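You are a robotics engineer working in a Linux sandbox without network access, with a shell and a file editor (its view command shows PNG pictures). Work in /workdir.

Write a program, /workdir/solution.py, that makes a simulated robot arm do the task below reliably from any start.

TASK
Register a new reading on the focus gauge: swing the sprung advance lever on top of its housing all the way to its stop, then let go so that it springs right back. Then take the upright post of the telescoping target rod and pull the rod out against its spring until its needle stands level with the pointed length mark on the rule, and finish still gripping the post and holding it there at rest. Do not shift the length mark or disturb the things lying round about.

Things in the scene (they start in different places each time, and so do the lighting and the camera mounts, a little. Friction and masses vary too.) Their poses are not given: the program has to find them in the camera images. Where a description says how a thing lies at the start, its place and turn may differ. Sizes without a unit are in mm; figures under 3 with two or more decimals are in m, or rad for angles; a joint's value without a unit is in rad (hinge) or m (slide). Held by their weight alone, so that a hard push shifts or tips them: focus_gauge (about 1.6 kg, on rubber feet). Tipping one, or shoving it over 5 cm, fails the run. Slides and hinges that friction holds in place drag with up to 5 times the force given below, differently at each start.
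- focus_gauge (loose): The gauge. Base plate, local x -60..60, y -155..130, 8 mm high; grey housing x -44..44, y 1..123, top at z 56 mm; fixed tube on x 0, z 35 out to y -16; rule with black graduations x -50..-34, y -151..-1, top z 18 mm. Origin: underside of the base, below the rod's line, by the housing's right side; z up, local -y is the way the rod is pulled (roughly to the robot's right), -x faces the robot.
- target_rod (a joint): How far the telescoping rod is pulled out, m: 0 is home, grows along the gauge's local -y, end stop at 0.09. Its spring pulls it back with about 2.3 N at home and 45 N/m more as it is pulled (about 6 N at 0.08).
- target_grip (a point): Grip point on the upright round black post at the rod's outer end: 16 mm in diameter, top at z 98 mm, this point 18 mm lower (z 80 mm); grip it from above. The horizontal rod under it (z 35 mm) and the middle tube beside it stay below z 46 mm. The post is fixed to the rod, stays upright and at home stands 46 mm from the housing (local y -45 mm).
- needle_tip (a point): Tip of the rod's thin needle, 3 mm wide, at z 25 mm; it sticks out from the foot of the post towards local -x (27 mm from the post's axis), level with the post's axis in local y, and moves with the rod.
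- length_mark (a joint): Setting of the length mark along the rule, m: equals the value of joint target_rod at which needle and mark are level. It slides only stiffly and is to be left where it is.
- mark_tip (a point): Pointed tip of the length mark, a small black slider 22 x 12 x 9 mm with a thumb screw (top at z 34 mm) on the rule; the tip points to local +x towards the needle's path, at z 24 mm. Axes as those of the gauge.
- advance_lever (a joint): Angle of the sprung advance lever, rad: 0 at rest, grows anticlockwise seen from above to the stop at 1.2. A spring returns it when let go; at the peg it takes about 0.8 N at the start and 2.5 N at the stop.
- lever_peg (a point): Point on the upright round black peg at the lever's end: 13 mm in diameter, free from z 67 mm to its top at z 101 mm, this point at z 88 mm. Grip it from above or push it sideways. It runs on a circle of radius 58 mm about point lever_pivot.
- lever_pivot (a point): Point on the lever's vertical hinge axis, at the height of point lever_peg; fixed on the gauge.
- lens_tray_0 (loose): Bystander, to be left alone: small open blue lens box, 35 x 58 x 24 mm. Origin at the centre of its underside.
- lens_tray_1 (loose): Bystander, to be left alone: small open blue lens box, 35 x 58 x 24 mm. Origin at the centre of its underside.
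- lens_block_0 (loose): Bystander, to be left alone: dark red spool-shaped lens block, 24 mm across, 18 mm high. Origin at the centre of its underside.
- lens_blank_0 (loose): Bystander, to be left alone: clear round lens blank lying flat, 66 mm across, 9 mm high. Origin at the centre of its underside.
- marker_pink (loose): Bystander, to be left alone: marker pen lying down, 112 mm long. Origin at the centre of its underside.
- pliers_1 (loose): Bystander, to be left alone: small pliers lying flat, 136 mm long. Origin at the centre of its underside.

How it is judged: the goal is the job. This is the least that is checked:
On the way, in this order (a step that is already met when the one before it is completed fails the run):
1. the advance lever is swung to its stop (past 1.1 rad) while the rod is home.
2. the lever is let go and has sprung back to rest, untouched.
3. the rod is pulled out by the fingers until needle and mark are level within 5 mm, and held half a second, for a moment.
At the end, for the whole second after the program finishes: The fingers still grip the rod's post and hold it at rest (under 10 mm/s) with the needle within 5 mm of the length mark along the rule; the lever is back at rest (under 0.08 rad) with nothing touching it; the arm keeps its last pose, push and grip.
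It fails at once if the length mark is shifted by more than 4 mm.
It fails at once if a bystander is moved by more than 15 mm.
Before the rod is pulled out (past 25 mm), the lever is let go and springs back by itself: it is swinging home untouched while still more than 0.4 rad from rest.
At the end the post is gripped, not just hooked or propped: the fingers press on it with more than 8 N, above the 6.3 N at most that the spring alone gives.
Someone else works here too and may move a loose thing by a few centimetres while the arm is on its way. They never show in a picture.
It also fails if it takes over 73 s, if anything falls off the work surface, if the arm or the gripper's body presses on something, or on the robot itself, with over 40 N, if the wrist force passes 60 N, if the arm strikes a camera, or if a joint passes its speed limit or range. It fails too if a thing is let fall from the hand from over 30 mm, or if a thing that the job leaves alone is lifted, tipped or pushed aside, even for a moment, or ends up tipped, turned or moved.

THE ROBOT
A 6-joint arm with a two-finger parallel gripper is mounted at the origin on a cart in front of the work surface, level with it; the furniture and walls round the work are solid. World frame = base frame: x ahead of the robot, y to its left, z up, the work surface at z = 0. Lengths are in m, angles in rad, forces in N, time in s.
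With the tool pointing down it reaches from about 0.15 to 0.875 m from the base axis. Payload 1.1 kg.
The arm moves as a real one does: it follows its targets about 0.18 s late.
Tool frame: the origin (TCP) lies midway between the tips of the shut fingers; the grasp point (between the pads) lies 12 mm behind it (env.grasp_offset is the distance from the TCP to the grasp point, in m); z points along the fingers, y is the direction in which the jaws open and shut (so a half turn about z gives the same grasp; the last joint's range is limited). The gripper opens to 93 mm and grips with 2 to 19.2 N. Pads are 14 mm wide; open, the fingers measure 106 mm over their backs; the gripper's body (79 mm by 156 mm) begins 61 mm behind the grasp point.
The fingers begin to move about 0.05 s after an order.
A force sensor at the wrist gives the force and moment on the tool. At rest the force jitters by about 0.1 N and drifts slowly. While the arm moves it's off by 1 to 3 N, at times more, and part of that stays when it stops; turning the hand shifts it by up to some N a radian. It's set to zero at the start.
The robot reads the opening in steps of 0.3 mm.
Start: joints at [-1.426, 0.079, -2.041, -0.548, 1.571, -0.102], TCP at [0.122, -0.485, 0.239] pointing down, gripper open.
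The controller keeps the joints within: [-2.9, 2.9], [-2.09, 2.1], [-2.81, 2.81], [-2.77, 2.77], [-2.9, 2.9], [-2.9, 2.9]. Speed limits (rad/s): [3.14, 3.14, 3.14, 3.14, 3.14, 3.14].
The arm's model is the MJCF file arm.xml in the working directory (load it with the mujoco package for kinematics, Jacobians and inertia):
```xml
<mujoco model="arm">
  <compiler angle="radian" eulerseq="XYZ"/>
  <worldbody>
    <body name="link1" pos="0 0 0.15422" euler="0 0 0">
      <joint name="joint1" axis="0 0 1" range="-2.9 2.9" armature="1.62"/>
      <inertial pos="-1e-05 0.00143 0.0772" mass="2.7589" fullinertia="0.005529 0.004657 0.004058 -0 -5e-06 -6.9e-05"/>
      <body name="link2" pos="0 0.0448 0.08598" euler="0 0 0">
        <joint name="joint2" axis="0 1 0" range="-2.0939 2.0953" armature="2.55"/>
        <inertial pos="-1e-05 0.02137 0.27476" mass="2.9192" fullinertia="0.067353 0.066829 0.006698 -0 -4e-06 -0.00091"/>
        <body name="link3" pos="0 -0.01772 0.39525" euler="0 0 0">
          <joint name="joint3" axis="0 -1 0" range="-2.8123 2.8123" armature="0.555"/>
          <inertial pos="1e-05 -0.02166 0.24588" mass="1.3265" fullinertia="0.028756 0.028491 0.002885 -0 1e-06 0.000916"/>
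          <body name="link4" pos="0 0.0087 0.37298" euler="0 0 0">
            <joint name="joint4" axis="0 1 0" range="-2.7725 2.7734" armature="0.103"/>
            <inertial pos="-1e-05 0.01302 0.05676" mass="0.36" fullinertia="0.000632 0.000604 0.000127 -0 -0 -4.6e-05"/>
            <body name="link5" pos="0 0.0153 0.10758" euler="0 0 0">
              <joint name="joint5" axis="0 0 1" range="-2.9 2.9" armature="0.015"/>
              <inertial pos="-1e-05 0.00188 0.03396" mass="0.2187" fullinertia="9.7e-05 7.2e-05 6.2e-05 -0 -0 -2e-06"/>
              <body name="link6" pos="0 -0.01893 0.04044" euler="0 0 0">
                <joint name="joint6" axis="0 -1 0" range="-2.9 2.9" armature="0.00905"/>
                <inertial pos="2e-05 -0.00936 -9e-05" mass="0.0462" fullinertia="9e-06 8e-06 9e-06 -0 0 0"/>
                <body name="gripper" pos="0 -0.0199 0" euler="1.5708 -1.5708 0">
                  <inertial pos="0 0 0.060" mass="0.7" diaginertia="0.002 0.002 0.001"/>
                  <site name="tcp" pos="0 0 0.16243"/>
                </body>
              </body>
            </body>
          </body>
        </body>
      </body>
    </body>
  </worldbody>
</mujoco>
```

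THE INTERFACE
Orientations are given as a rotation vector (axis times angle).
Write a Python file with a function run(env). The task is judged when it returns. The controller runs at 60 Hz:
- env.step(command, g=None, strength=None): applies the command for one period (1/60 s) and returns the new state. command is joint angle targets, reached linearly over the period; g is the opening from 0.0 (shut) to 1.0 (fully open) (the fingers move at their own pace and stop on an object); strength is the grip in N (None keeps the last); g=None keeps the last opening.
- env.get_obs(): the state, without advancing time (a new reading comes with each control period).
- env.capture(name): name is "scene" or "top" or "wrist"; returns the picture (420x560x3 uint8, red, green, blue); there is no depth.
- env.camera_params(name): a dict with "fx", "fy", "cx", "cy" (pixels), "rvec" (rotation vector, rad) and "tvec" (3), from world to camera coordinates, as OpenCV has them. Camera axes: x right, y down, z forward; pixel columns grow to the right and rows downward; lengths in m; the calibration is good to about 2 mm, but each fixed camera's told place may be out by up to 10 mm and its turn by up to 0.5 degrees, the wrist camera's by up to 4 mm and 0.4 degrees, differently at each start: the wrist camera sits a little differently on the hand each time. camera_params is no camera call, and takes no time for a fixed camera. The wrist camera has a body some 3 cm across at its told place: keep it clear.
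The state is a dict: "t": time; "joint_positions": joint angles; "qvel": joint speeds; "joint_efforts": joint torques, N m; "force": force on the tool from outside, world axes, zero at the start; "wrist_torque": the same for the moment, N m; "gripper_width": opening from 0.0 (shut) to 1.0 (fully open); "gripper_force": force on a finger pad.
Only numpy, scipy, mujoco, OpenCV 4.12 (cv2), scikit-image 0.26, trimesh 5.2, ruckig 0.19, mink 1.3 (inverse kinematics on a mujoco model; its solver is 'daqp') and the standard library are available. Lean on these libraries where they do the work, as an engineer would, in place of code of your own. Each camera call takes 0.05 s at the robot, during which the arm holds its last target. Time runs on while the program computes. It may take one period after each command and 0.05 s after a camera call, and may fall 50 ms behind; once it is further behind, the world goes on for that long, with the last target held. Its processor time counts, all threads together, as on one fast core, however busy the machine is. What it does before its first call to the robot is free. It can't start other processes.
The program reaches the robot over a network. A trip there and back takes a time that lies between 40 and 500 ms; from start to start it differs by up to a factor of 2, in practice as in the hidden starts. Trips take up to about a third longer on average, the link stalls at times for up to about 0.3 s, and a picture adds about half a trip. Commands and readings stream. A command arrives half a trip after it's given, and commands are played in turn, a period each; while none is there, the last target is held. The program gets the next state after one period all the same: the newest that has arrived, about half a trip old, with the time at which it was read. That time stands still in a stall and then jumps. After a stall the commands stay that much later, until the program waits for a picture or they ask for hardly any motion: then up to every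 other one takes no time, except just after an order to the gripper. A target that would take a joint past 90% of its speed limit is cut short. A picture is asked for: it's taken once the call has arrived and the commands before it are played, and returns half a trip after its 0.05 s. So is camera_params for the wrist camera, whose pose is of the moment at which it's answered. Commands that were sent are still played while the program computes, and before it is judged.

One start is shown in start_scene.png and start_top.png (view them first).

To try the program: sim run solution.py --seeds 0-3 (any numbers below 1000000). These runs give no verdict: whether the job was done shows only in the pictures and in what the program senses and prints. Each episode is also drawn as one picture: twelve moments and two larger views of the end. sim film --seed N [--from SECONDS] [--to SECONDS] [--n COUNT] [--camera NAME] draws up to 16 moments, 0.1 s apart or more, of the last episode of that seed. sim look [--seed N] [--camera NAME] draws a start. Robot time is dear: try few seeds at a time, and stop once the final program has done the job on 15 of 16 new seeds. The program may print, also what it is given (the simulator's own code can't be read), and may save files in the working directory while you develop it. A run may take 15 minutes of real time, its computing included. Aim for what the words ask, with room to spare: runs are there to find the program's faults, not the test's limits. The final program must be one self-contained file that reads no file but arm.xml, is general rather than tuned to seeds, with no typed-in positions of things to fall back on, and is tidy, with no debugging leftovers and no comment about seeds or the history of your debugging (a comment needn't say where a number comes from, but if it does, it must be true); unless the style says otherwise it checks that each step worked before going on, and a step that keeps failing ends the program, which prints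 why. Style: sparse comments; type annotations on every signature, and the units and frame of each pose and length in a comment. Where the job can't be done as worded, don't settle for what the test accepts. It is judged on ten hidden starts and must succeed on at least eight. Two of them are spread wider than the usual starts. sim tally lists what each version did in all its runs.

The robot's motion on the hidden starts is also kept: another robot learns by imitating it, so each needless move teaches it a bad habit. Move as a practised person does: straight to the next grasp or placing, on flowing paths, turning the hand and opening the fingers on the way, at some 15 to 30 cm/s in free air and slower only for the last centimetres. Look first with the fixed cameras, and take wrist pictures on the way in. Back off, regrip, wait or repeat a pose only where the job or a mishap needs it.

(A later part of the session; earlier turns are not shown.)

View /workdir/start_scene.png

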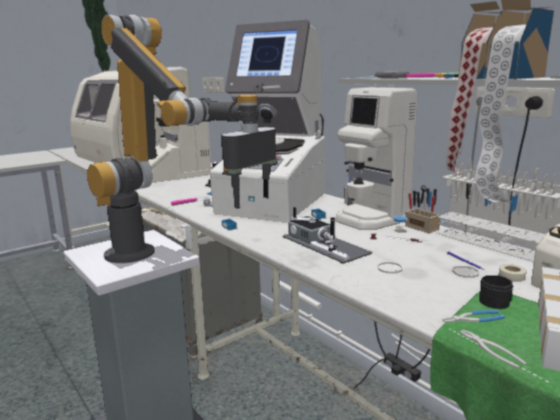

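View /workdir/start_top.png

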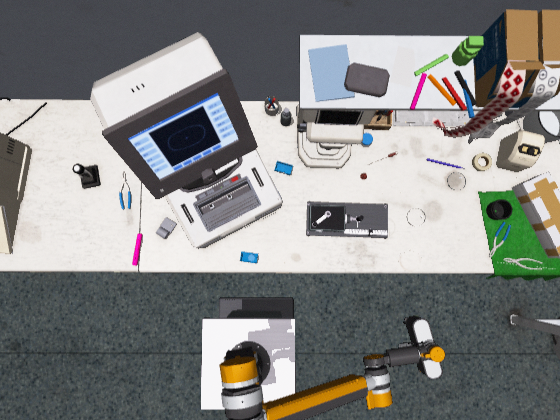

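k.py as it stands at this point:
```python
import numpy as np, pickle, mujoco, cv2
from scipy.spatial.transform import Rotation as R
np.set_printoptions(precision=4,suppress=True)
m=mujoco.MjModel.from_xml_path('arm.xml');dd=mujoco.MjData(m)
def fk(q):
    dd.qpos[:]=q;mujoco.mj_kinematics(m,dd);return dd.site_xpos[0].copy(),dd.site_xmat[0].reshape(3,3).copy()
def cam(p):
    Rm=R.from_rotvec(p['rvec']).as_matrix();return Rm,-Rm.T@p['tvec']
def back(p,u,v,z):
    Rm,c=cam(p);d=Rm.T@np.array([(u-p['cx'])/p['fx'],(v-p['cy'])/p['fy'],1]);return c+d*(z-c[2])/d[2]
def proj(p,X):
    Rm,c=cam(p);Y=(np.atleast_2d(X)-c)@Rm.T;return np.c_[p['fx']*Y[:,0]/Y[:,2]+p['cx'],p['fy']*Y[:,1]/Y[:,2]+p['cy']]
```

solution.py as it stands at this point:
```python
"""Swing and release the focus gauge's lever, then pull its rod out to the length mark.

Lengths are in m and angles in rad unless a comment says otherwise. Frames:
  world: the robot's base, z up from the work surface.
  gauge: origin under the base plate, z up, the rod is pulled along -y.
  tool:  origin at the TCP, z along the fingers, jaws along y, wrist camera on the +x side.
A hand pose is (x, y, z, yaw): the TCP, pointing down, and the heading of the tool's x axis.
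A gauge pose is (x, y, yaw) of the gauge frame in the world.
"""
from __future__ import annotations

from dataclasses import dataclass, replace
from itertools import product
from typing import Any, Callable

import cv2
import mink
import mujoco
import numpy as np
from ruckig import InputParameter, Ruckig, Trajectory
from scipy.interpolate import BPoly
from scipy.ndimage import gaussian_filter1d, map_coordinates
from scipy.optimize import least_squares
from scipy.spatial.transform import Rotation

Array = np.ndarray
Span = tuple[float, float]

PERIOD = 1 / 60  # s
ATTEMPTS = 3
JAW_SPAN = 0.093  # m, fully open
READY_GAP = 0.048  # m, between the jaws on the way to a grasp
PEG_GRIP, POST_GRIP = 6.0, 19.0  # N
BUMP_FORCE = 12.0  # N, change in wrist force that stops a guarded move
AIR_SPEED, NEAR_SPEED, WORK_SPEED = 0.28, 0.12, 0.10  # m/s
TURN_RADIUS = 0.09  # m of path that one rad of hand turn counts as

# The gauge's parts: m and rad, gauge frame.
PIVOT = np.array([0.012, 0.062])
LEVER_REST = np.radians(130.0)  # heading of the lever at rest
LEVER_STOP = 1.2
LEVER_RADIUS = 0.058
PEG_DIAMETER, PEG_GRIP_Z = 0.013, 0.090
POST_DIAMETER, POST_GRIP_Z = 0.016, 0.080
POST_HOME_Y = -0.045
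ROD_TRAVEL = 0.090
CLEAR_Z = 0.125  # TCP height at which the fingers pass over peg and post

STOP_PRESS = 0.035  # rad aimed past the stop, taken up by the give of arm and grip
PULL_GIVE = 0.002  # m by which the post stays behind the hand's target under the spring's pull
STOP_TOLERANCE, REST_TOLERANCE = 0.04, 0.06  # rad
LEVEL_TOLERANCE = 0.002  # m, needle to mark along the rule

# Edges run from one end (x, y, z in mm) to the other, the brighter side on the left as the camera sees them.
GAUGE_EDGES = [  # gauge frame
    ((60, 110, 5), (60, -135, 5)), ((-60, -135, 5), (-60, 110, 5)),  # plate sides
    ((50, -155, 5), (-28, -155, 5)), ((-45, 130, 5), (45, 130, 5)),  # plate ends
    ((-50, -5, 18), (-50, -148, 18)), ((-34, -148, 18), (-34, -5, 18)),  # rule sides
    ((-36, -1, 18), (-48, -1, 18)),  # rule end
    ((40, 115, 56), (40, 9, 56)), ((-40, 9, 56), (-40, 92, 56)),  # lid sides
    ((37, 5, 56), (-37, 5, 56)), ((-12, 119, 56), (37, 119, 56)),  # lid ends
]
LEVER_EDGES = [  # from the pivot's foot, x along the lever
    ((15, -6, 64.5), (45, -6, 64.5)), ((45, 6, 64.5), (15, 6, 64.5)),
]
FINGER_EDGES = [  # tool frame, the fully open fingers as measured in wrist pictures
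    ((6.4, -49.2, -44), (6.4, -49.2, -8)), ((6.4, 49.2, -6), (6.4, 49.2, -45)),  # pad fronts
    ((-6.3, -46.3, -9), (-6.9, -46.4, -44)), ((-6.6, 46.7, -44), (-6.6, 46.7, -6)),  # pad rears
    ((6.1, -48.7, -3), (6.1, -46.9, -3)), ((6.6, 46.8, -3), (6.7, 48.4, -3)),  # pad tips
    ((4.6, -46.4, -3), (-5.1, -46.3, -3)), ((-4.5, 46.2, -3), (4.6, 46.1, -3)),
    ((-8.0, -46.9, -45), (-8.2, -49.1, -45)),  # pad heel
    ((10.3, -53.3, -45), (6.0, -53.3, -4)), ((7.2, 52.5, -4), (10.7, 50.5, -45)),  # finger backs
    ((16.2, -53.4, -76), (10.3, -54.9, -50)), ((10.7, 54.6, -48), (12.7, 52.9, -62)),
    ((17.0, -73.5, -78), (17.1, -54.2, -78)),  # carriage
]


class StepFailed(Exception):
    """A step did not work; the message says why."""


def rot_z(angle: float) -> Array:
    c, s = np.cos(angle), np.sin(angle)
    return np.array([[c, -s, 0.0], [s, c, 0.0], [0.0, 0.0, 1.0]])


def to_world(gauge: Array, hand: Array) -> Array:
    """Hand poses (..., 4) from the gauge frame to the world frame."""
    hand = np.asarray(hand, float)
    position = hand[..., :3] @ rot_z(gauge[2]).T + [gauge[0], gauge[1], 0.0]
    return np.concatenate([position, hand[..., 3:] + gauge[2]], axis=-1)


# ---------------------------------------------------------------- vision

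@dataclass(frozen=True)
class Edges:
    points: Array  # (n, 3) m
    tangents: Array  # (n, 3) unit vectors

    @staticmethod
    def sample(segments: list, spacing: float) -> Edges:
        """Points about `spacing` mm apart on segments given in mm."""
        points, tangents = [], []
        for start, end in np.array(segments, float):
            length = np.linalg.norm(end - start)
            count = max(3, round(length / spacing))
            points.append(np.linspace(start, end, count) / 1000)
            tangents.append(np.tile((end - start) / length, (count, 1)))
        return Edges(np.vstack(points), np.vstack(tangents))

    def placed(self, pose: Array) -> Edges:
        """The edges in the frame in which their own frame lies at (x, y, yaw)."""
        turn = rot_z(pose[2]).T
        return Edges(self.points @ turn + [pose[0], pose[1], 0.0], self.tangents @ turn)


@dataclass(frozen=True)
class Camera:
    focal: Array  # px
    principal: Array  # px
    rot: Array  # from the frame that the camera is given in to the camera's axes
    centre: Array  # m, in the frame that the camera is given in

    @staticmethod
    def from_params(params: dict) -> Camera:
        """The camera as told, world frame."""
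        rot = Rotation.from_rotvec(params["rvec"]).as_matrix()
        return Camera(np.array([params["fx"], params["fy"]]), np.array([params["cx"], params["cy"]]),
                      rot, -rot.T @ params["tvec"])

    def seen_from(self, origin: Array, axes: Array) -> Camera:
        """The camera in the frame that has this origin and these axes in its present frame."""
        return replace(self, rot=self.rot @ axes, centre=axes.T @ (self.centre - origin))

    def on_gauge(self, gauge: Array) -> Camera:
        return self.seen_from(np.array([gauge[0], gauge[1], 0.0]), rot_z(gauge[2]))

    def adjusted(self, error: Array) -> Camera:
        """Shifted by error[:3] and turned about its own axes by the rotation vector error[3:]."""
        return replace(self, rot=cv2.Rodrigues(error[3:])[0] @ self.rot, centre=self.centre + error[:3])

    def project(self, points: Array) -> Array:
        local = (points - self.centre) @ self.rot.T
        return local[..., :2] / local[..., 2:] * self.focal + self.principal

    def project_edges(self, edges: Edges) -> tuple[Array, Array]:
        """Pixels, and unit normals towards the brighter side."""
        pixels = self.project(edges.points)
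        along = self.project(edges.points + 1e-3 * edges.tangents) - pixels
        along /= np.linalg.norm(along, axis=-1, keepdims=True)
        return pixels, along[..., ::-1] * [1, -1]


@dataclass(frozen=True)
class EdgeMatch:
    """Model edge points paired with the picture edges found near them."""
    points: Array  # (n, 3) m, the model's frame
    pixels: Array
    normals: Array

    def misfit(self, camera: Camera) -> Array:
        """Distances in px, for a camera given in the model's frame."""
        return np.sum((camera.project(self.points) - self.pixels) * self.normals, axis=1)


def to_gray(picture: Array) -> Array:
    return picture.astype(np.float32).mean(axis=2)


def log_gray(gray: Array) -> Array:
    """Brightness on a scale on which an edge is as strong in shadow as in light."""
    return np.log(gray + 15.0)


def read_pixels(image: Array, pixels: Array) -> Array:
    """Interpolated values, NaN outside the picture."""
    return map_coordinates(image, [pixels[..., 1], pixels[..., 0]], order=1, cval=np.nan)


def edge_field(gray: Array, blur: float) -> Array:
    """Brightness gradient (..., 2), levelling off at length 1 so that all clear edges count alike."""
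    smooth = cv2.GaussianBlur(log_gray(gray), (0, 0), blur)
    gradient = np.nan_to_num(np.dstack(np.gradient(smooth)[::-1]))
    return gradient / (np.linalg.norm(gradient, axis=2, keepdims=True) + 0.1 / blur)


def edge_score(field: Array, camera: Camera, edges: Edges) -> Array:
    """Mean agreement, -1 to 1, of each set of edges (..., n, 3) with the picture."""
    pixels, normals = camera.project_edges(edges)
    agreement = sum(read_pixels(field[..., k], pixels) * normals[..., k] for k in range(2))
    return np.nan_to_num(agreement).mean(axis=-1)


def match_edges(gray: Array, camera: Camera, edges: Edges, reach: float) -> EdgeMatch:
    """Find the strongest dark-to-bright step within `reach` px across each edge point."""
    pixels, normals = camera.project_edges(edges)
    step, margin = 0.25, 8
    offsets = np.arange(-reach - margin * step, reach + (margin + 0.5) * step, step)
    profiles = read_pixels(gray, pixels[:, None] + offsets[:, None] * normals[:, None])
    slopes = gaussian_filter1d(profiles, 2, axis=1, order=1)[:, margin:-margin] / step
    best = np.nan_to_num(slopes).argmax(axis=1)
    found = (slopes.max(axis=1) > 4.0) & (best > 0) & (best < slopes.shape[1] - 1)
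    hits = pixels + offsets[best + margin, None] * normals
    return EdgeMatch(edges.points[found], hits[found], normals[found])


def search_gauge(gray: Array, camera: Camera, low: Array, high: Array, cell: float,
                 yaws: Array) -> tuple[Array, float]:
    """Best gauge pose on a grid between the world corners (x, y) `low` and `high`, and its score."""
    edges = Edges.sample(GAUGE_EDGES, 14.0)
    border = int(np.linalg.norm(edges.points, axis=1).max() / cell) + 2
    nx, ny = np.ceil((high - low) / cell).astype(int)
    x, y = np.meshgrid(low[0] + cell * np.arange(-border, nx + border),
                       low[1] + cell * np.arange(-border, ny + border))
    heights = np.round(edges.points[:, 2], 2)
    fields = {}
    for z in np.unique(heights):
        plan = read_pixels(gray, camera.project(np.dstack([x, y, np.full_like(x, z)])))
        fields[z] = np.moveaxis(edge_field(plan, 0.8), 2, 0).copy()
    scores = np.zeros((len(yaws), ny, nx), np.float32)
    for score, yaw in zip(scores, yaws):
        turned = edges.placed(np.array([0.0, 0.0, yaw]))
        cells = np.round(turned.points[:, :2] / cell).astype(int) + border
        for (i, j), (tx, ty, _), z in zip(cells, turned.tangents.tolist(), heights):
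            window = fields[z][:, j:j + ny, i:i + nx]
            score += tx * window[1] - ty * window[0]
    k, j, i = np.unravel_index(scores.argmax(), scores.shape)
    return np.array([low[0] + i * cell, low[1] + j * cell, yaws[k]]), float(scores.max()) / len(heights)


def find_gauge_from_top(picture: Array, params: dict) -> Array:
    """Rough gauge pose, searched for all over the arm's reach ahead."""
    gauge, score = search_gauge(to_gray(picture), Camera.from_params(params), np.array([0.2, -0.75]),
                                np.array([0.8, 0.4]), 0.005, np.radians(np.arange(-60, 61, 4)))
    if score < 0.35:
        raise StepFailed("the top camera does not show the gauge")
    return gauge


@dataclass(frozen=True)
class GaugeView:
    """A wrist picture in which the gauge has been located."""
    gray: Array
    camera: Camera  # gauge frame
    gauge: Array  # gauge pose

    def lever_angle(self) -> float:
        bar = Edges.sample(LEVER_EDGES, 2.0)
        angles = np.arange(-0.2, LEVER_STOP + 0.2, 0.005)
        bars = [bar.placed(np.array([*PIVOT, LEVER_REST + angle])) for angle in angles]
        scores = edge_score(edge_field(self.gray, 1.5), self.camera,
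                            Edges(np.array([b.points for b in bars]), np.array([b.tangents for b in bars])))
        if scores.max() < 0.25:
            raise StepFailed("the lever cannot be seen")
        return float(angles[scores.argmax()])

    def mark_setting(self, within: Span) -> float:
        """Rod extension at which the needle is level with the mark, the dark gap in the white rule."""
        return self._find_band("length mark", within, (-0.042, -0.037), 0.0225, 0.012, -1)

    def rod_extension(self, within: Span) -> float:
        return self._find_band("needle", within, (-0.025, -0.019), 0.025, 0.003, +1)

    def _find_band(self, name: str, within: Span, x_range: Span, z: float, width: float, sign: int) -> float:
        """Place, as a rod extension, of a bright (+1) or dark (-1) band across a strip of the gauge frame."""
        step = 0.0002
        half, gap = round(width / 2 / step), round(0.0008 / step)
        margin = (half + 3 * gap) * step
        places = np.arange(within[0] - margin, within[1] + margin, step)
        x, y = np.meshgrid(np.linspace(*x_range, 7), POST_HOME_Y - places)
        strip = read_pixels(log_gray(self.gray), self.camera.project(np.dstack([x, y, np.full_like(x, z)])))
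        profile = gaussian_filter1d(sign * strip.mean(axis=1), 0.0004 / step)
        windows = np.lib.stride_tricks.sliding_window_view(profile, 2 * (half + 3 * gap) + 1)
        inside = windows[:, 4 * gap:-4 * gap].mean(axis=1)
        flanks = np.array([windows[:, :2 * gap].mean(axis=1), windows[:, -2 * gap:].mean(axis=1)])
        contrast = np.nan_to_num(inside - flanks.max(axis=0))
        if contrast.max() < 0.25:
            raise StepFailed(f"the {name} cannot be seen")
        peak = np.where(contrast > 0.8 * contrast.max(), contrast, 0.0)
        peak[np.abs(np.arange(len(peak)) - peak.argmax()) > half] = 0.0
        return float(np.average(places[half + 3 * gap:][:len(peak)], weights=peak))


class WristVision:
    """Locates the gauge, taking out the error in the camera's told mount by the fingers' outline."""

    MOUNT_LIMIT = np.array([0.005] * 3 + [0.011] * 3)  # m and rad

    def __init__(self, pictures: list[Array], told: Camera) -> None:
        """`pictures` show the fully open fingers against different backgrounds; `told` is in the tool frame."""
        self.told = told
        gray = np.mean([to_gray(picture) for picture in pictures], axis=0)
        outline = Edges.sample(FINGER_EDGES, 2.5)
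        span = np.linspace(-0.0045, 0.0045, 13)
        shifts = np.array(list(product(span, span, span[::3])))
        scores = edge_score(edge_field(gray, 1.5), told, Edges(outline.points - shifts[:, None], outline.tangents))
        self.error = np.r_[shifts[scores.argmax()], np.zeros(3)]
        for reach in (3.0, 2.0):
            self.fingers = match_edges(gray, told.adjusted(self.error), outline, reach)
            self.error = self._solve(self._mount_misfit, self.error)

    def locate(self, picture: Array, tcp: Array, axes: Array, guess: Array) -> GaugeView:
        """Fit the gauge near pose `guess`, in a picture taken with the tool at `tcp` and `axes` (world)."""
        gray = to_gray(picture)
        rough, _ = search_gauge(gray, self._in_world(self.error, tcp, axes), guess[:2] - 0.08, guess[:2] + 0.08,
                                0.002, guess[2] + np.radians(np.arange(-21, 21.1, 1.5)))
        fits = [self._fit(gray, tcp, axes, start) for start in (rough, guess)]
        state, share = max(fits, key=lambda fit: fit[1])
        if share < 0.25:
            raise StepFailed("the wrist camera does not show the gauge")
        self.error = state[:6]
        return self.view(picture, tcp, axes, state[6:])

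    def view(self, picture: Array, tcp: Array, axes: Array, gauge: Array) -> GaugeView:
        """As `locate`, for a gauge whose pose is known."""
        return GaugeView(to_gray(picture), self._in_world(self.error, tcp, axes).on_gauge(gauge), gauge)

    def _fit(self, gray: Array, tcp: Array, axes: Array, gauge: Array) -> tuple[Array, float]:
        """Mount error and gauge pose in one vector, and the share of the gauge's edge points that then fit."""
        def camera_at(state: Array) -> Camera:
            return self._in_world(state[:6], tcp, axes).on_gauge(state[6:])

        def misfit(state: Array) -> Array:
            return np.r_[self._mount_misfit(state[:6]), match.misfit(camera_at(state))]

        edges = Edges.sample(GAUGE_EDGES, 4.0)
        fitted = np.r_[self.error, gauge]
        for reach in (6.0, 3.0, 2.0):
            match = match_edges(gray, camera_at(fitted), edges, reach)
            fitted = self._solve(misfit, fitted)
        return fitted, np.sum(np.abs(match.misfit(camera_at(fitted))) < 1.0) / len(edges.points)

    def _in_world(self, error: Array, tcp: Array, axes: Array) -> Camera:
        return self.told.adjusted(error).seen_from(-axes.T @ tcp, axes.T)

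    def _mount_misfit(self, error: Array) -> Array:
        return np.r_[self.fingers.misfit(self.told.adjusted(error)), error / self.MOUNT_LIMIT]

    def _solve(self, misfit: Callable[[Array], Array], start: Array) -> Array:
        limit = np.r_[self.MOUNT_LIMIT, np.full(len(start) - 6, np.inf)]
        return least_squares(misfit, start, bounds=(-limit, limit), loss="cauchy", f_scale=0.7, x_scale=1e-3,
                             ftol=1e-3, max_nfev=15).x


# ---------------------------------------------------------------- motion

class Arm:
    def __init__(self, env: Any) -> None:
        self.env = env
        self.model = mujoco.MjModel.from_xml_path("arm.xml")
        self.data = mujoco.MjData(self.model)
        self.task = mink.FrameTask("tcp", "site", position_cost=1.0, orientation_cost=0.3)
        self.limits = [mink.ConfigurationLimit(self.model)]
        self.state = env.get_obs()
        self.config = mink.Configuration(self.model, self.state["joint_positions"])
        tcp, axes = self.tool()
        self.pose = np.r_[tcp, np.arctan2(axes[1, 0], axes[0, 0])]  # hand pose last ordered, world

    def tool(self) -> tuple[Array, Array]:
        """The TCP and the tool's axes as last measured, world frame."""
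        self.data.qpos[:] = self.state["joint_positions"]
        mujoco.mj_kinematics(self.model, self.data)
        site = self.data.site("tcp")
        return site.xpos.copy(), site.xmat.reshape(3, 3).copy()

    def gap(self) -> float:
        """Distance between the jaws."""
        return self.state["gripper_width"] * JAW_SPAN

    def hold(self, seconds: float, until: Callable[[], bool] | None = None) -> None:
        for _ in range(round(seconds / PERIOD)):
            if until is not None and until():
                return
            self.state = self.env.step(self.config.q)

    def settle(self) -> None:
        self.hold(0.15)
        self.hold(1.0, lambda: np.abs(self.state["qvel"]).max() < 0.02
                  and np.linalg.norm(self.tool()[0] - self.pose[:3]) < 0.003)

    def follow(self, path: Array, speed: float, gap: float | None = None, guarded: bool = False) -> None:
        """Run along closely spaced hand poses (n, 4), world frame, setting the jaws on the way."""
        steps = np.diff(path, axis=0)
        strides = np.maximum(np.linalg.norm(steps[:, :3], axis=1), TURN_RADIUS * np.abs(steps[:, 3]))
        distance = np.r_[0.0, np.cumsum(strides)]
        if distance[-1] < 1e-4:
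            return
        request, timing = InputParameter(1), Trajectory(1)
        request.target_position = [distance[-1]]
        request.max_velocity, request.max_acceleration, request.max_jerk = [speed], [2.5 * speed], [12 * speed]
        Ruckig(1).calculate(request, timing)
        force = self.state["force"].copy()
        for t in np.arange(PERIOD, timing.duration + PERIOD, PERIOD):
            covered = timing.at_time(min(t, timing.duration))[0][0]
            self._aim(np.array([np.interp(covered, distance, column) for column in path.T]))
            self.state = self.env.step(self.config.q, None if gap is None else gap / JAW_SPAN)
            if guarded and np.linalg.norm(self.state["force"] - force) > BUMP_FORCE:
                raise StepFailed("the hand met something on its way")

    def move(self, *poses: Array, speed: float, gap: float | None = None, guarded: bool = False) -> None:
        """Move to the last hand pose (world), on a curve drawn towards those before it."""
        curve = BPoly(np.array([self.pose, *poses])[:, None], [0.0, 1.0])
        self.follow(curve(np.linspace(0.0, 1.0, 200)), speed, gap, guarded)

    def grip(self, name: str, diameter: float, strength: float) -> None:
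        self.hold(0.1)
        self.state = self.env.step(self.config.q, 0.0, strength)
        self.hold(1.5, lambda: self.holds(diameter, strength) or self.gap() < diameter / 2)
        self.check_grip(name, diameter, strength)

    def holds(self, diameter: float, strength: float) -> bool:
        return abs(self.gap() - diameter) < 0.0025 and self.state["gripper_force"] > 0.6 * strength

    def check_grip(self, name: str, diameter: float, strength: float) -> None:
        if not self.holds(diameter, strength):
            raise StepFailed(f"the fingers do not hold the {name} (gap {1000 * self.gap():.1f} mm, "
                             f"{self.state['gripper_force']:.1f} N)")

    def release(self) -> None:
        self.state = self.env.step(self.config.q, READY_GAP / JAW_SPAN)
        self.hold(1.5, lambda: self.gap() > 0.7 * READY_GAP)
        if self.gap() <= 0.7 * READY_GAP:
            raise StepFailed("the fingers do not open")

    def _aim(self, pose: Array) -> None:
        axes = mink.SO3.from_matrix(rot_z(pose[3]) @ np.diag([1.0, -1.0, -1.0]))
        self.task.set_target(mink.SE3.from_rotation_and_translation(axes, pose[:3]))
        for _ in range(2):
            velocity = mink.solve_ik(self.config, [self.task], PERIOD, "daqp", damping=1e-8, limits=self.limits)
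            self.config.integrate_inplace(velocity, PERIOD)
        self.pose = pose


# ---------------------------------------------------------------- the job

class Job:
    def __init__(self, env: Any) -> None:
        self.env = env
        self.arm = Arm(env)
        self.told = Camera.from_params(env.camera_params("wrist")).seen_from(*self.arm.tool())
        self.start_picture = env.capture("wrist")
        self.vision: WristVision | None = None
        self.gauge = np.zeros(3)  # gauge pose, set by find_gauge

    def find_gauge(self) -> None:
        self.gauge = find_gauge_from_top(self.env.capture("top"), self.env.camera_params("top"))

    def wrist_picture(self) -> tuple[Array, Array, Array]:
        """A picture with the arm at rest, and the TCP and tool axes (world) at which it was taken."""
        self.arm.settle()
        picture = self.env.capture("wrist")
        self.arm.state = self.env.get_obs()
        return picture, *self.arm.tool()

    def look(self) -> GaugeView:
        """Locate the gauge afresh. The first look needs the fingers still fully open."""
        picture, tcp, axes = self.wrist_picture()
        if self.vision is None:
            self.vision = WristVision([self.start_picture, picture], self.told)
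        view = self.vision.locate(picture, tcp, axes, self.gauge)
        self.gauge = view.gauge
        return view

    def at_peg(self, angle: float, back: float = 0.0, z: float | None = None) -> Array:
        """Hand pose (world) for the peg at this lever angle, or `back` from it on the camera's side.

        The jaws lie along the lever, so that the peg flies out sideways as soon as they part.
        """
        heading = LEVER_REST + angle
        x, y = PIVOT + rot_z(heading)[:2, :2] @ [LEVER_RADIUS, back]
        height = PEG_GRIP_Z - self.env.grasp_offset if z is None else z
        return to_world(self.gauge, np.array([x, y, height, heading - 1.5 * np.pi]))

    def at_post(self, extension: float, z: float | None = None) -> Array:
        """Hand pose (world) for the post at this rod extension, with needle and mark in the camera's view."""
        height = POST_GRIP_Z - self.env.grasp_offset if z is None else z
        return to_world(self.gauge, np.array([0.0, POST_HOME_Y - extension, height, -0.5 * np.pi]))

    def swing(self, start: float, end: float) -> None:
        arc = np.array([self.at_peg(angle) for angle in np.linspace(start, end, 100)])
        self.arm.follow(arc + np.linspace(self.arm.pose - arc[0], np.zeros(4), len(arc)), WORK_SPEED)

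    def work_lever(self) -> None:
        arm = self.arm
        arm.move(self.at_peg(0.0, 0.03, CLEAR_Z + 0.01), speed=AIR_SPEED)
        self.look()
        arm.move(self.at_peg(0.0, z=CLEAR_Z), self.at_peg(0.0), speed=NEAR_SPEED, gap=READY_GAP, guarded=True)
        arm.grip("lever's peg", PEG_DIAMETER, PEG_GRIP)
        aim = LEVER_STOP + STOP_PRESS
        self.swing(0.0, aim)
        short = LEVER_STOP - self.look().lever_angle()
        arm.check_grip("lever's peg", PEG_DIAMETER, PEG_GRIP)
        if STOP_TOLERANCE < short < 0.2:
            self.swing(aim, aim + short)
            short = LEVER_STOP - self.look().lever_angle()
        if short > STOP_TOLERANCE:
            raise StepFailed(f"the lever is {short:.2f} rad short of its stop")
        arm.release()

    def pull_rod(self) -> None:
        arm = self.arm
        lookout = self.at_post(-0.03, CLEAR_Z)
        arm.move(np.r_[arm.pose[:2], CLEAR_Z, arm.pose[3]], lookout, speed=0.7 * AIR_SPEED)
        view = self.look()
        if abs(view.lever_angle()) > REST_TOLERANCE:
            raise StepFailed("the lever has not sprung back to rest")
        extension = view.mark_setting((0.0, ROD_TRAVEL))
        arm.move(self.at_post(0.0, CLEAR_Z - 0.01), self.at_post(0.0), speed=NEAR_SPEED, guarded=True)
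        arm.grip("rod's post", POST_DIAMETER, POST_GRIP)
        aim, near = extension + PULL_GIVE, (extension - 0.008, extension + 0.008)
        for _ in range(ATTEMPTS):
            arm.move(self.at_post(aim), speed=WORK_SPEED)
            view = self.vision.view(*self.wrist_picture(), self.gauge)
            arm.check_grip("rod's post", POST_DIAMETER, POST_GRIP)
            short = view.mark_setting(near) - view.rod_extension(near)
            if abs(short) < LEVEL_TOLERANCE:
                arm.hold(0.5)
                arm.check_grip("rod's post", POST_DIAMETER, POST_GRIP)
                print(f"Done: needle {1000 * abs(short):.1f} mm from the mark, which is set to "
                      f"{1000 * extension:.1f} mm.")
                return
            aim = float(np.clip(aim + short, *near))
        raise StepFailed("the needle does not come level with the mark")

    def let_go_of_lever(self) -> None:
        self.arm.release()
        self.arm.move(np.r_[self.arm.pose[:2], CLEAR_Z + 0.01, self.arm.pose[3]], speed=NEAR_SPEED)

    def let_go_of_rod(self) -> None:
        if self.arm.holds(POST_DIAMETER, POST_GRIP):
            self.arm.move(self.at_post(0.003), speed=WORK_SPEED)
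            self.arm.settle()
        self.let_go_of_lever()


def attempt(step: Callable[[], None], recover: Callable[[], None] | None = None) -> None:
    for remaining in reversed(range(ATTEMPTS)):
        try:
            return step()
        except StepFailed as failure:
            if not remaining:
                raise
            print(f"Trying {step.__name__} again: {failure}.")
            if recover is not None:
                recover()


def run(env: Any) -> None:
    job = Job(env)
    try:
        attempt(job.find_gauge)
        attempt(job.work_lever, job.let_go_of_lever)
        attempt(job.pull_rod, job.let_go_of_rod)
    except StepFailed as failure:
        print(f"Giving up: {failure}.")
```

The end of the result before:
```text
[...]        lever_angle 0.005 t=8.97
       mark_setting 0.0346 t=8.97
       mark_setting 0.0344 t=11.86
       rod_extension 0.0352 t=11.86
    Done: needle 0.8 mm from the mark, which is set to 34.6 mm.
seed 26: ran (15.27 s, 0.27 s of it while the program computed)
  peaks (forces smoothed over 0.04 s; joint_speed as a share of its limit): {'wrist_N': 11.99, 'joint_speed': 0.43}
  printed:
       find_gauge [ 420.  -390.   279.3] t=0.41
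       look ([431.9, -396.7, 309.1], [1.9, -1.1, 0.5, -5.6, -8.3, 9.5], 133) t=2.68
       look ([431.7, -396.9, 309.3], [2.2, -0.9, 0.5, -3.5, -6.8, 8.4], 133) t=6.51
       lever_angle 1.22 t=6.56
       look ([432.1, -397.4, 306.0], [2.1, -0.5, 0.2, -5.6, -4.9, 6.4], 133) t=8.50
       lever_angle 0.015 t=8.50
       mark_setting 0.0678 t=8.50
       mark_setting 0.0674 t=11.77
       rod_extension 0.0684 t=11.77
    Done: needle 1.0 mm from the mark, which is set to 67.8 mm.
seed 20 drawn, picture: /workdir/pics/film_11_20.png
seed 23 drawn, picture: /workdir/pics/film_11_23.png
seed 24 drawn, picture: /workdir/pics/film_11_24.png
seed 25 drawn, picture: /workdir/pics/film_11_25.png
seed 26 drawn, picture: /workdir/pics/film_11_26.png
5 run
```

```bash
cd /workdir; python - <<'E'
from k import *
import glob
rows=[[],[]]
for fn in sorted(glob.glob('data/r_*'))[-5:]:
    log,pics,par=pickle.load(open(fn,'rb'))
    for r,p in zip(rows,pics[-2:]): r.append(cv2.resize((255*(p[1][200:310,300:430,::-1]/255)**.7).astype('u1'),None,fx=3,fy=3,interpolation=cv2.INTER_CUBIC))
    F=np.array([o['force'] for q,g,o in log]);t=np.array([o['t'] for q,g,o in log]);gf=np.array([o['gripper_force'] for q,g,o in log])
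    print(pics[-2][2]['t'],pics[-1][2]['t'],'free max',np.linalg.norm(F[gf<.1],axis=1).max().round(1),'stop',pics[3][2]['force'],'end',F[-1])
cv2.imwrite('pics/z.png',np.vstack([np.hstack(r) for r in rows]))
E
sim film --seed 24 --from 7.3 --to 8.4 --n 12 --camera wrist
```

View /workdir/pics/z.png

```text
12.225 14.4083 free max 2.3 stop [-7.7329  3.2219  9.5099] end [-5.6937  3.6822  6.1862]
11.8583 14.0 free max 2.9 stop [-8.7044  3.4838 10.2507] end [-4.9273  3.5115  6.3266]
12.6083 14.8083 free max 2.2 stop [-8.2045  4.9604 10.7382] end [-5.1603  5.2588  7.6393]
12.5917 14.775 free max 2.6 stop [-10.4509   1.6465  10.002 ] end [-6.2128  3.828   6.6918]
11.7667 13.9333 free max 2.4 stop [-6.7852  3.5171  8.9789] end [-5.26    3.9701  5.683 ]
picture: /workdir/pics/part_0_24.png
```

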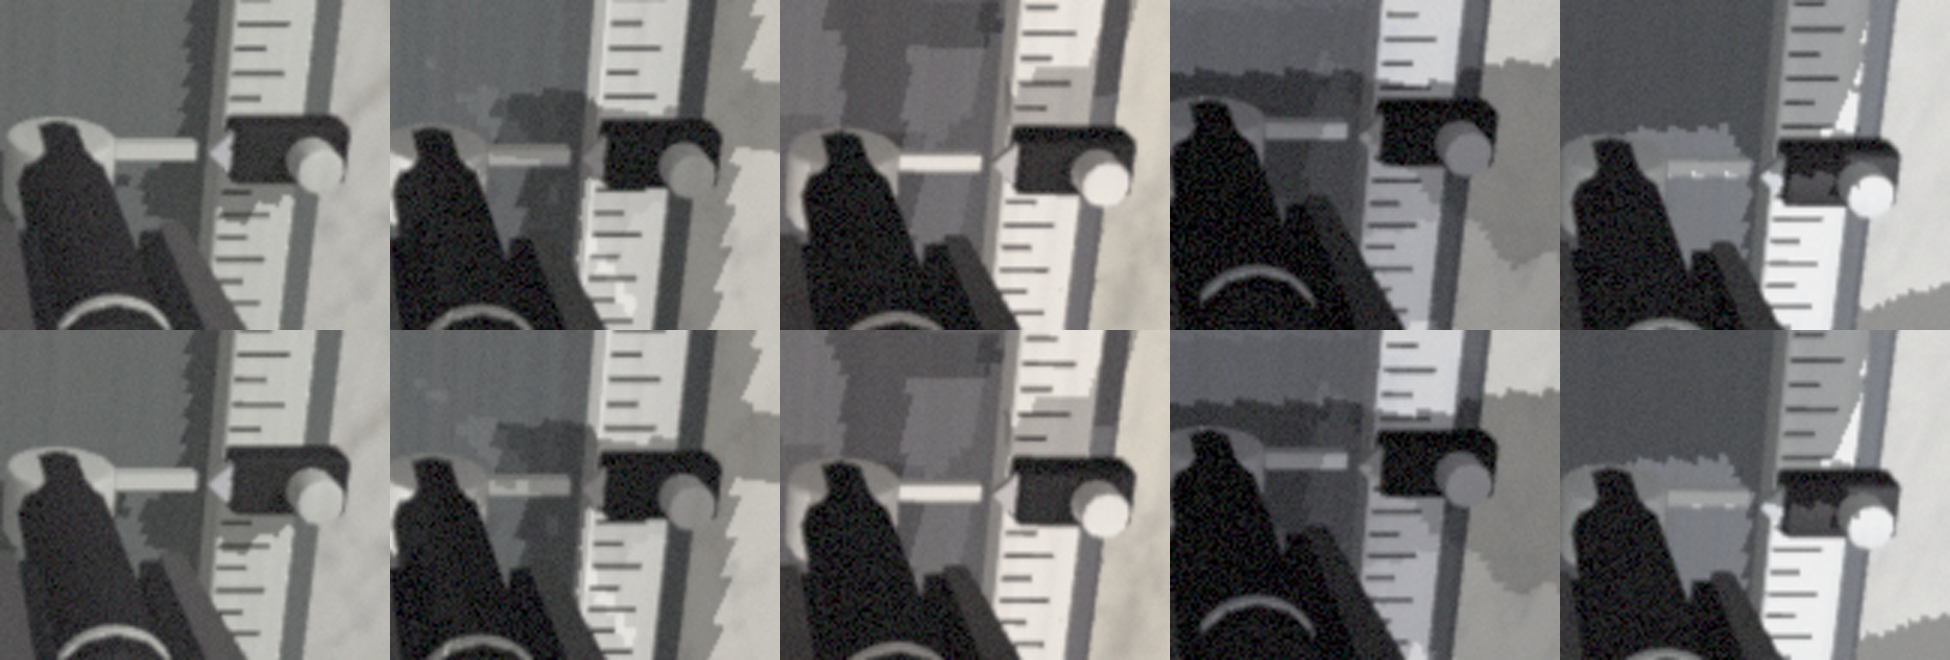

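View /workdir/pics/part_0_24.png

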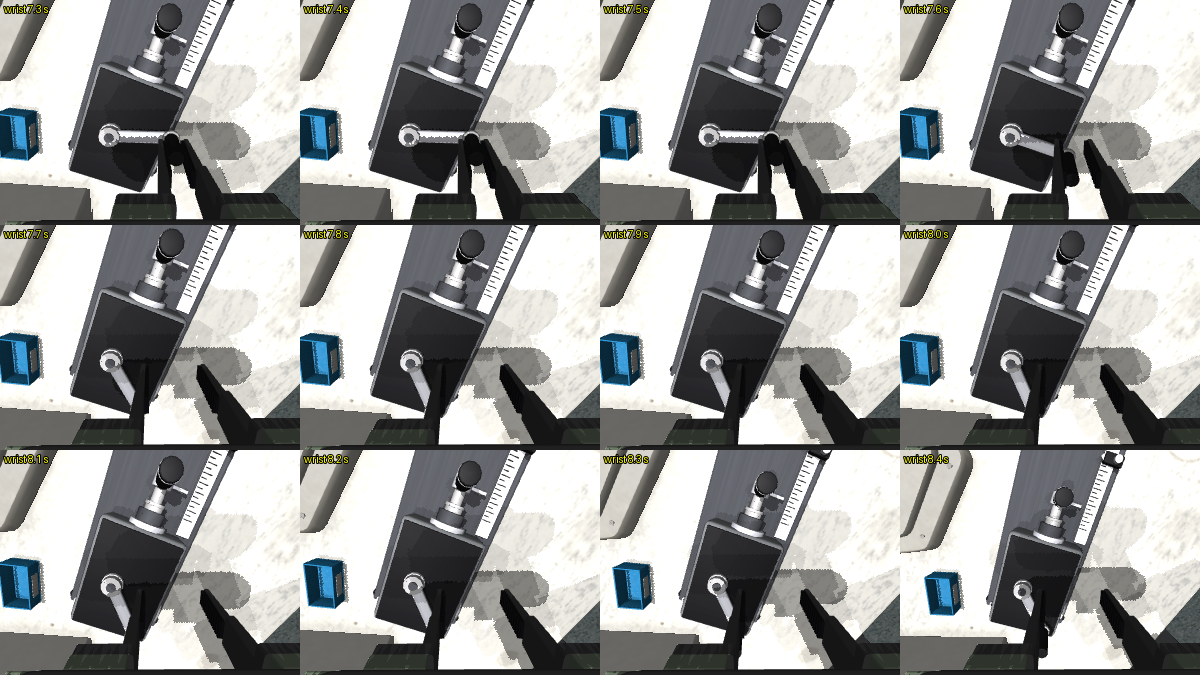

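```bash
cd /workdir; python - <<'E'
s=open('solution.py').read()
def rep(a,b):
    global s
    assert s.count(a)==1,a
    s=s.replace(a,b)
rep("PULL_GIVE = 0.002 ","PULL_GIVE = 0.0012 ")
rep("(-0.025, -0.019)","(-0.025, -0.015)")
rep("LEVEL_TOLERANCE = 0.002  # m, needle to mark along the rule","LEVEL_TOLERANCE = 0.0025  # m, needle to mark along the rule\nLEVEL_SEARCH = 0.006  # m, how far from the hand the needle can be while the pads hold the post")
rep("if contrast.max() < 0.25:","if contrast.max() < 0.15:")
i=s.index("    def pull_rod");j=s.index("def attempt(")
s=s[:i]+'''    def pull_rod(self) -> None:
        arm = self.arm
        arm.move(np.r_[arm.pose[:2], CLEAR_Z, arm.pose[3]], self.at_post(-0.03, CLEAR_Z), speed=0.7 * AIR_SPEED)
        view = self.look()
        if abs(view.lever_angle()) > REST_TOLERANCE:
            raise StepFailed("the lever has not sprung back to rest")
        setting = view.mark_setting((0.0, ROD_TRAVEL))
        arm.move(self.at_post(0.0, CLEAR_Z - 0.01), self.at_post(0.0), speed=NEAR_SPEED, guarded=True)
        arm.grip("rod's post", POST_DIAMETER, POST_GRIP)
        self.level_needle(setting)
        arm.hold(0.5)
        arm.check_grip("rod's post", POST_DIAMETER, POST_GRIP)

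    def level_needle(self, setting: float) -> None:
        aim, near = setting + PULL_GIVE, (setting - LEVEL_SEARCH, setting + LEVEL_SEARCH)
        for _ in range(ATTEMPTS):
            self.arm.move(self.at_post(aim), speed=WORK_SPEED)
            view = self.vision.view(*self.wrist_picture(), self.gauge)
            self.arm.check_grip("rod's post", POST_DIAMETER, POST_GRIP)
            try:
                short = view.mark_setting(near) - view.rod_extension(near)
            except StepFailed as failure:
                print(f"Holding the post at the mark's setting by the hand's place alone: {failure}.")
                return
            if abs(short) < LEVEL_TOLERANCE:
                print(f"The needle is {1000 * abs(short):.1f} mm from the mark, set to {1000 * setting:.1f} mm.")
                return
            aim = float(np.clip(aim + short, *near))
        raise StepFailed("the needle does not come level with the mark")

    def back_off(self) -> None:
        self.arm.release()
        self.arm.move(np.r_[self.arm.pose[:2], CLEAR_Z, self.arm.pose[3]], speed=AIR_SPEED)

    def return_rod(self) -> None:
        if self.arm.holds(POST_DIAMETER, POST_GRIP):
            self.arm.move(self.at_post(0.003), speed=WORK_SPEED)
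            self.arm.settle()
        self.back_off()


'''+s[j:]
rep("job.let_go_of_lever","job.back_off");rep("job.let_go_of_rod","job.return_rod")
rep('''        print(f"Giving up: {failure}.")
''','''        print(f"Giving up: {failure}.")
    else:
        print("Done.")
''')
open('solution.py','w').write(s)
E
cat > inj.py <<'E'
_fg=Job.find_gauge;_lk=Job.look;_n=[0]
def find_gauge(s):
    _fg(s); s.gauge=s.gauge+[0.035,-0.04,0.17]
Job.find_gauge=find_gauge
def look(s):
    v=_lk(s);_n[0]+=1
    if _n[0]==1: s.gauge=s.gauge+np.r_[(rot_z(s.gauge[2]+LEVER_REST)@[0,.025,0])[:2],0]
    if _n[0]==4: s.gauge=s.gauge+np.r_[(rot_z(s.gauge[2])@[0,-.025,0])[:2],0]
    return v
Job.look=look
E
(cat solution.py; echo EXTRA=0; cat wrap.py inj.py) > dev.py; sim run dev.py --seeds 11,14
```

```text
seed 11: ran (22.87 s, 0.51 s of it while the program computed)
  peaks (forces smoothed over 0.04 s; joint_speed as a share of its limit): {'wrist_N': 13.31, 'joint_speed': 0.39}
  printed:
       find_gauge [ 540.  -305.   -69.8] t=0.41
       look ([553.6, -301.4, -33.1], [2.5, -1.2, -1.6, -2.1, 4.1, 7.6], 133) t=3.32
    Trying work_lever again: the fingers do not hold the lever's peg (gap 5.7 mm, 0.0 N).
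       look ([553.3, -301.1, -31.2], [2.5, -1.4, -1.6, -1.8, 2.9, 8.1], 133) t=7.20
       look ([553.3, -301.4, -33.8], [2.6, -1.0, -1.8, -2.4, 4.4, 5.7], 133) t=11.18
       lever_angle 1.205 t=11.18
       look ([553.4, -301.8, -36.2], [2.5, -0.8, -2.0, -3.3, 5.9, 4.7], 133) t=13.04
       lever_angle 0.0 t=13.04
       mark_setting 0.0406 t=13.04
    Trying pull_rod again: the fingers do not hold the rod's post (gap 7.8 mm, 0.0 N).
       look ([553.3, -304.4, -35.3], [2.6, -0.8, -1.8, -2.5, 5.9, 5.5], 133) t=17.02
       lever_angle -0.065 t=17.02
    Trying pull_rod again: the lever has not sprung back to rest.
       look ([553.3, -301.5, -36.0], [2.6, -0.8, -1.9, -3.0, 5.8, 4.7], 133) t=18.07
       lever_angle 0.0 t=18.07
       mark_setting 0.0406 t=18.07
       mark_setting 0.0409 t=21.00
       rod_extension 0.0399 t=21.00
    The needle is 1.0 mm from the mark, set to 40.6 mm.
    Done.
seed 14: ran (22.07 s, 0.47 s of it while the program computed)
  peaks (forces smoothed over 0.04 s; joint_speed as a share of its limit): {'wrist_N': 11.98, 'joint_speed': 0.39}
  printed:
       find_gauge [ 470.  -220.   349.1] t=0.43
       look ([470.1, -233.3, 380.2], [0.9, -2.0, 0.3, -3.2, -4.1, 3.8], 133) t=3.15
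    Trying work_lever again: the fingers do not hold the lever's peg (gap 4.8 mm, 0.0 N).
       look ([469.8, -232.8, 384.8], [0.8, -2.6, 0.6, -2.9, -6.7, 6.8], 133) t=7.08
       look ([469.7, -232.6, 385.6], [1.2, -2.4, 0.6, 0.6, -5.8, 5.9], 133) t=11.10
       lever_angle 1.22 t=11.10
       look ([470.0, -233.0, 382.1], [1.3, -1.9, 0.3, -0.8, -3.2, 3.2], 133) t=13.02
       lever_angle 0.01 t=13.02
       mark_setting 0.0604 t=13.02
    Trying pull_rod again: the fingers do not hold the rod's post (gap 6.6 mm, 0.0 N).
       look ([469.8, -233.0, 381.0], [1.2, -1.7, 0.2, -1.4, -2.8, 2.4], 133) t=17.12
       lever_angle 0.015 t=17.12
       mark_setting 0.0602 t=17.12
       mark_setting 0.0602 t=20.19
       rod_extension 0.0599 t=20.19
    The needle is 0.3 mm from the mark, set to 60.2 mm.
    Done.
seed 11 drawn, picture: /workdir/pics/film_13_11.png
seed 14 drawn, picture: /workdir/pics/film_13_14.png
2 run
```

```bash
cd /workdir; cat > off3.py <<'E'
from k import *
import glob,sys, solution as S
for fn in sorted(glob.glob('data/r_*'))[-2:]:
    log,pics,par=pickle.load(open(fn,'rb'));W=[p for p in pics if p[0]=='wrist']
    if len(W)<8: continue
    told=S.Camera.from_params(par['wrist']).seen_from(*fk(W[0][2]['joint_positions']))
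    V=S.WristVision([w[1] for w in W[:2]],told);V.locate(W[4][1],*fk(W[4][2]['joint_positions']),np.array([.5534,-.3018,-.036]))
    n,im,o=W[5];t,T=fk(o['joint_positions']);gray=S.to_gray(im);guess=np.array([.5525,-.3268,-.036]);ims=[]
    rough,sc=S.search_gauge(gray,V._in_world(V.error,t,T),guess[:2]-.08,guess[:2]+.08,.002,guess[2]+np.radians(np.arange(-21,21.1,1.5)));print(rough,sc)
    for st in (rough,np.array([.5534,-.3018,-.036])):
        x,sh=V._fit(gray,t,T,st);print(x*1e3,sh)
        b=cv2.resize((255*(im[...,::-1]/255)**.6).astype('u1'),None,fx=3,fy=3,interpolation=cv2.INTER_CUBIC)
        for u in V._in_world(x[:6],t,T).on_gauge(x[6:]).project(S.Edges.sample(S.GAUGE_EDGES,4).points): cv2.circle(b,tuple(np.round(u*3+1).astype(int)),2,(0,0,255),-1)
        ims.append(b[:,550:1400])
    cv2.imwrite('pics/z.png',np.hstack(ims))
E
python off3.py
```

View /workdir/pics/z.png

```text
[ 0.5525 -0.3028 -0.036 ] 0.5050280144874085
[   2.5782   -0.7987   -1.8604   -2.566     5.9234    5.4912  553.2648
 -304.4515  -35.1475] 0.7120253164556962
[   2.6038   -0.6527   -2.0545   -3.1438    6.2368    3.8823  553.351
 -301.5548  -36.6111] 0.7784810126582279
```

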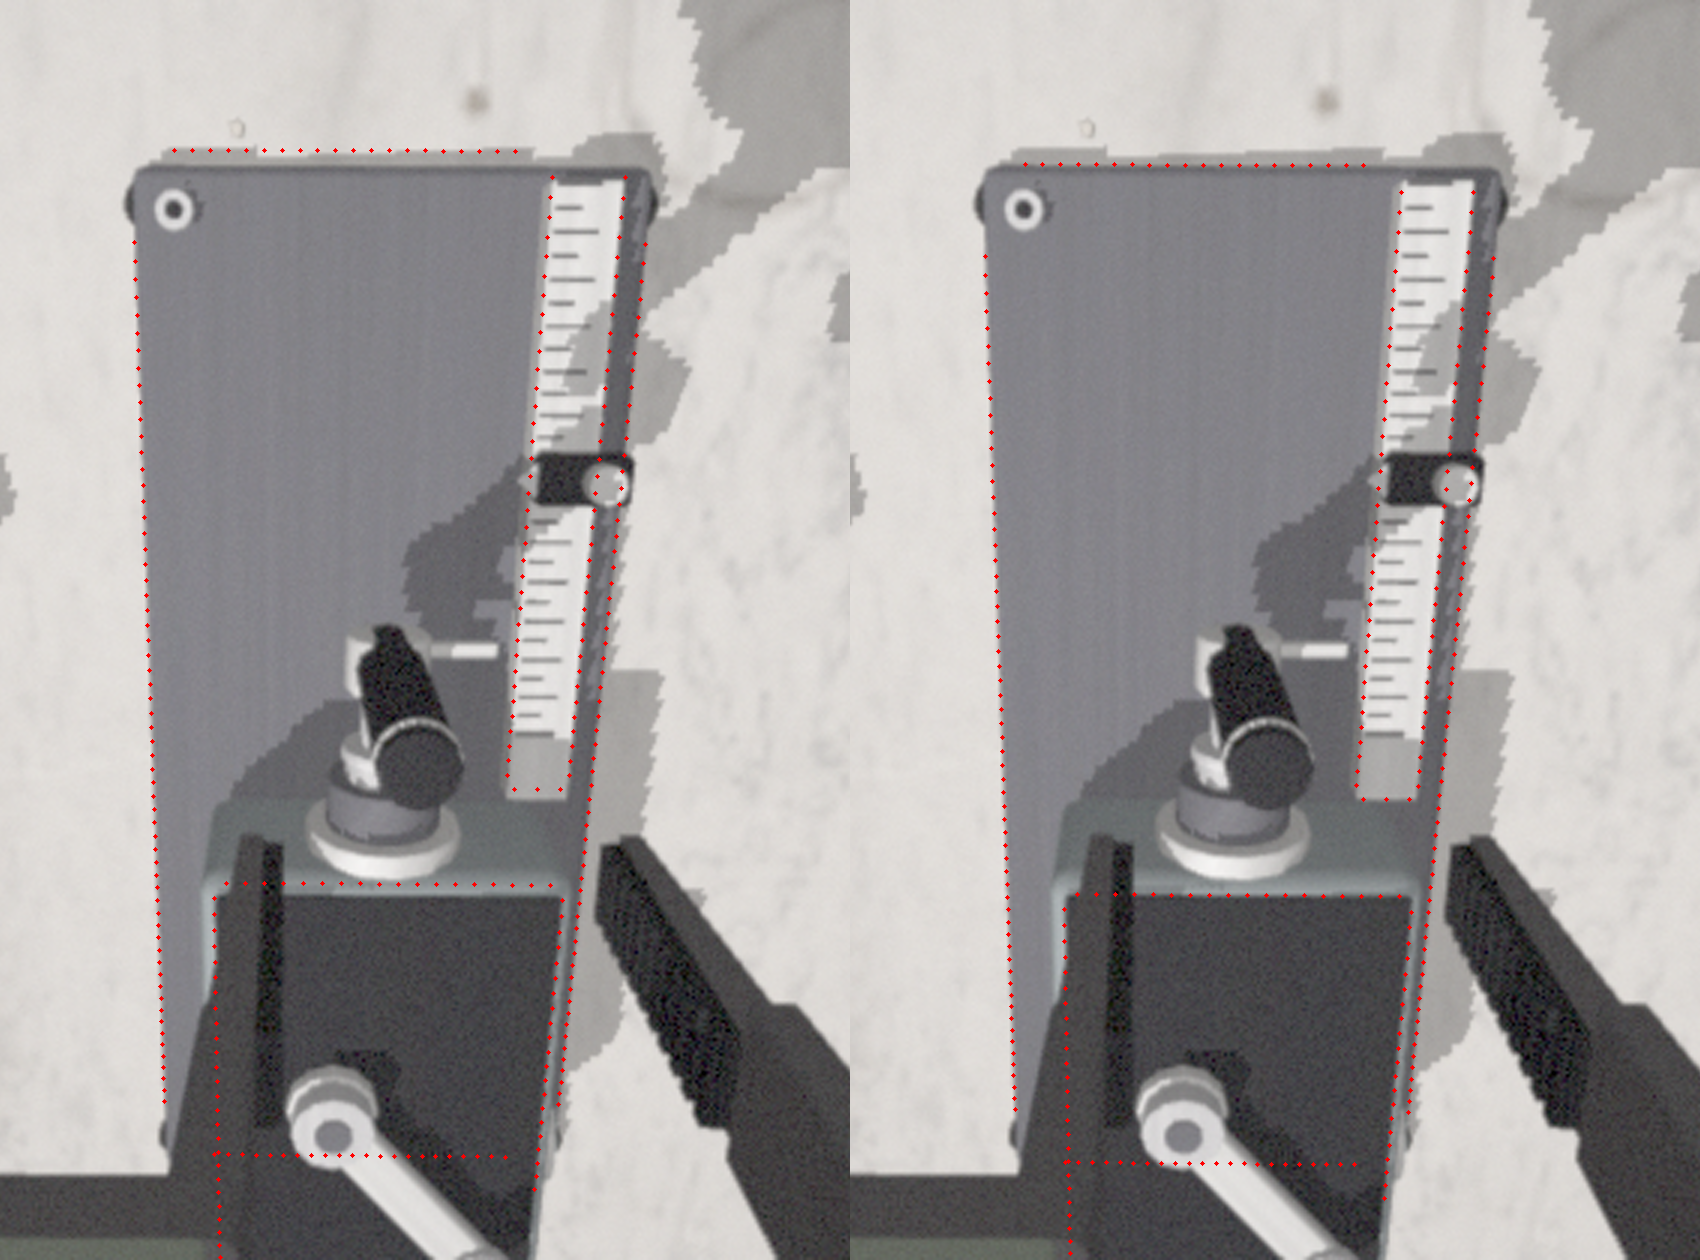

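```bash
cd /workdir; python - <<'E'
s=open('solution.py').read()
def rep(a,b):
    global s
    assert s.count(a)==1,a
    s=s.replace(a,b)
i=s.index('    """Find the strongest dark');j=s.index("def search_gauge")
s=s[:i]+'''    """Find the dark-to-bright step of most contrast within `reach` px across each edge point."""
    pixels, normals = camera.project_edges(edges)
    step, margin = 0.25, 8
    offsets = np.arange(-reach - margin * step, reach + (margin + 0.5) * step, step)
    profiles = read_pixels(gray, pixels[:, None] + offsets[:, None] * normals[:, None])
    slopes = gaussian_filter1d(profiles, 2, axis=1, order=1) / step
    peaks = (slopes > 4.0) & (slopes >= np.roll(slopes, 1, axis=1)) & (slopes >= np.roll(slopes, -1, axis=1))
    contrast = np.where(peaks, slopes / (profiles + DARK_LEVEL), 0.0)[:, margin:-margin]
    found = contrast.any(axis=1)
    hits = pixels + offsets[contrast.argmax(axis=1) + margin, None] * normals
    return EdgeMatch(edges.points[found], hits[found], normals[found])


'''+s[j:]
rep("np.log(gray + 15.0)","np.log(gray + DARK_LEVEL)")
rep("\n# Edges run from","DARK_LEVEL = 15.0  # grey levels added before taking ratios, to keep noise in dark parts down\n\n# Edges run from")
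rep('''        fits = [self._fit(gray, tcp, axes, start) for start in (rough, guess)]
''','''        along = rot_z(rough[2]) @ [0.0, 0.003, 0.0]  # few edges fix this direction, and shadows can mimic them
        fits = [self._fit(gray, tcp, axes, start) for start in (guess, rough - along, rough + along)]
''')
open('solution.py','w').write(s)
E
cat > off4.py <<'E'
from k import *
import glob,sys, solution as S
rng=np.random.default_rng(0)
for fn in sorted(glob.glob('data/r_*'))[int(sys.argv[1]):]:
    log,pics,par=pickle.load(open(fn,'rb'));W=[p for p in pics if p[0]=='wrist']
    told=S.Camera.from_params(par['wrist']).seen_from(*fk(W[0][2]['joint_positions']))
    V=S.WristVision([w[1] for w in W if w[2]['gripper_width']>.95],told)
    g=S.find_gauge_from_top([p for p in pics if p[0]=='top'][0][1],par['top']);out=[];G=[]
    for n,im,o in W[1:]:
        h=fk(o['joint_positions'])
        if o['gripper_force']>15:
            v=V.view(im,*h,g);nr=(m0-.006,m0+.006);out.append('lvl %.1f'%((v.mark_setting(nr)-v.rod_extension(nr))*1e3));break
        v=V.locate(im,*h,g);g=v.gauge;G.append(g);e=V.error.copy();w=0
        if h[0][2]>.12:
          for _ in range(5):
            w=max(w,np.linalg.norm(V.locate(im,*h,g+rng.uniform(-1,1,3)*[.05,.05,.25]).gauge[:2]-g[:2]));V.error=e
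          if h[0][2]<.13: m0=v.mark_setting((0,.09))
        out.append('%.1f/%.3f'%(w*1e3,v.lever_angle()))
    print(fn[-9:],np.ptp(G,axis=0)*1e3,*out)
E
OMP_NUM_THREADS=1 python off4.py 0
```

```text
66175.pkl [0.5097 0.4587 2.361 ] 0.0/0.020 0.0/1.220 0.0/0.010 lvl 1.7
67361.pkl [0.5941 0.6527 3.2396] 0.0/0.010 0.0/1.215 0.0/0.005 lvl 2.5
67379.pkl [0.4521 0.4998 2.8861] 0.0/0.010 0.0/1.210 0.0/0.005 lvl 2.1
67449.pkl [ 2.0709  2.3704 14.0529] 0.0/0.025 0.0/1.225 0.0/0.030 0.0/1.225 0.0/0.020 lvl 2.7
69186.pkl [0.3215 0.4394 3.1268] 0.0/0.025 0.0/1.225 0.0/0.020 lvl -1.4
69207.pkl [0.4389 0.7653 2.5334] 0.0/0.005 0.0/1.215 0.0/0.005 lvl -0.7
69213.pkl [0.38   0.6489 2.2014] 0.0/0.015 0.0/1.215 0.0/0.005 lvl -0.0
69231.pkl [1.046  1.4468 3.8029] 0.1/0.010 0.0/1.210 0.0/0.000 lvl -1.4
69468.pkl [0.3515 0.6965 3.2654] 0.0/0.020 0.0/1.220 0.0/0.015 lvl -1.0
70870.pkl [0.4565 0.6812 5.408 ] 0.0/0.025 0.0/0.020 0.0/1.220 0.0/0.010 0.0/0.015 lvl 0.3
70874.pkl [0.2564 0.7075 5.4263] 0.0/0.000 0.0/0.005 0.0/1.205 0.0/0.000 0.0/-0.005 0.0/0.000 lvl 1.0
```

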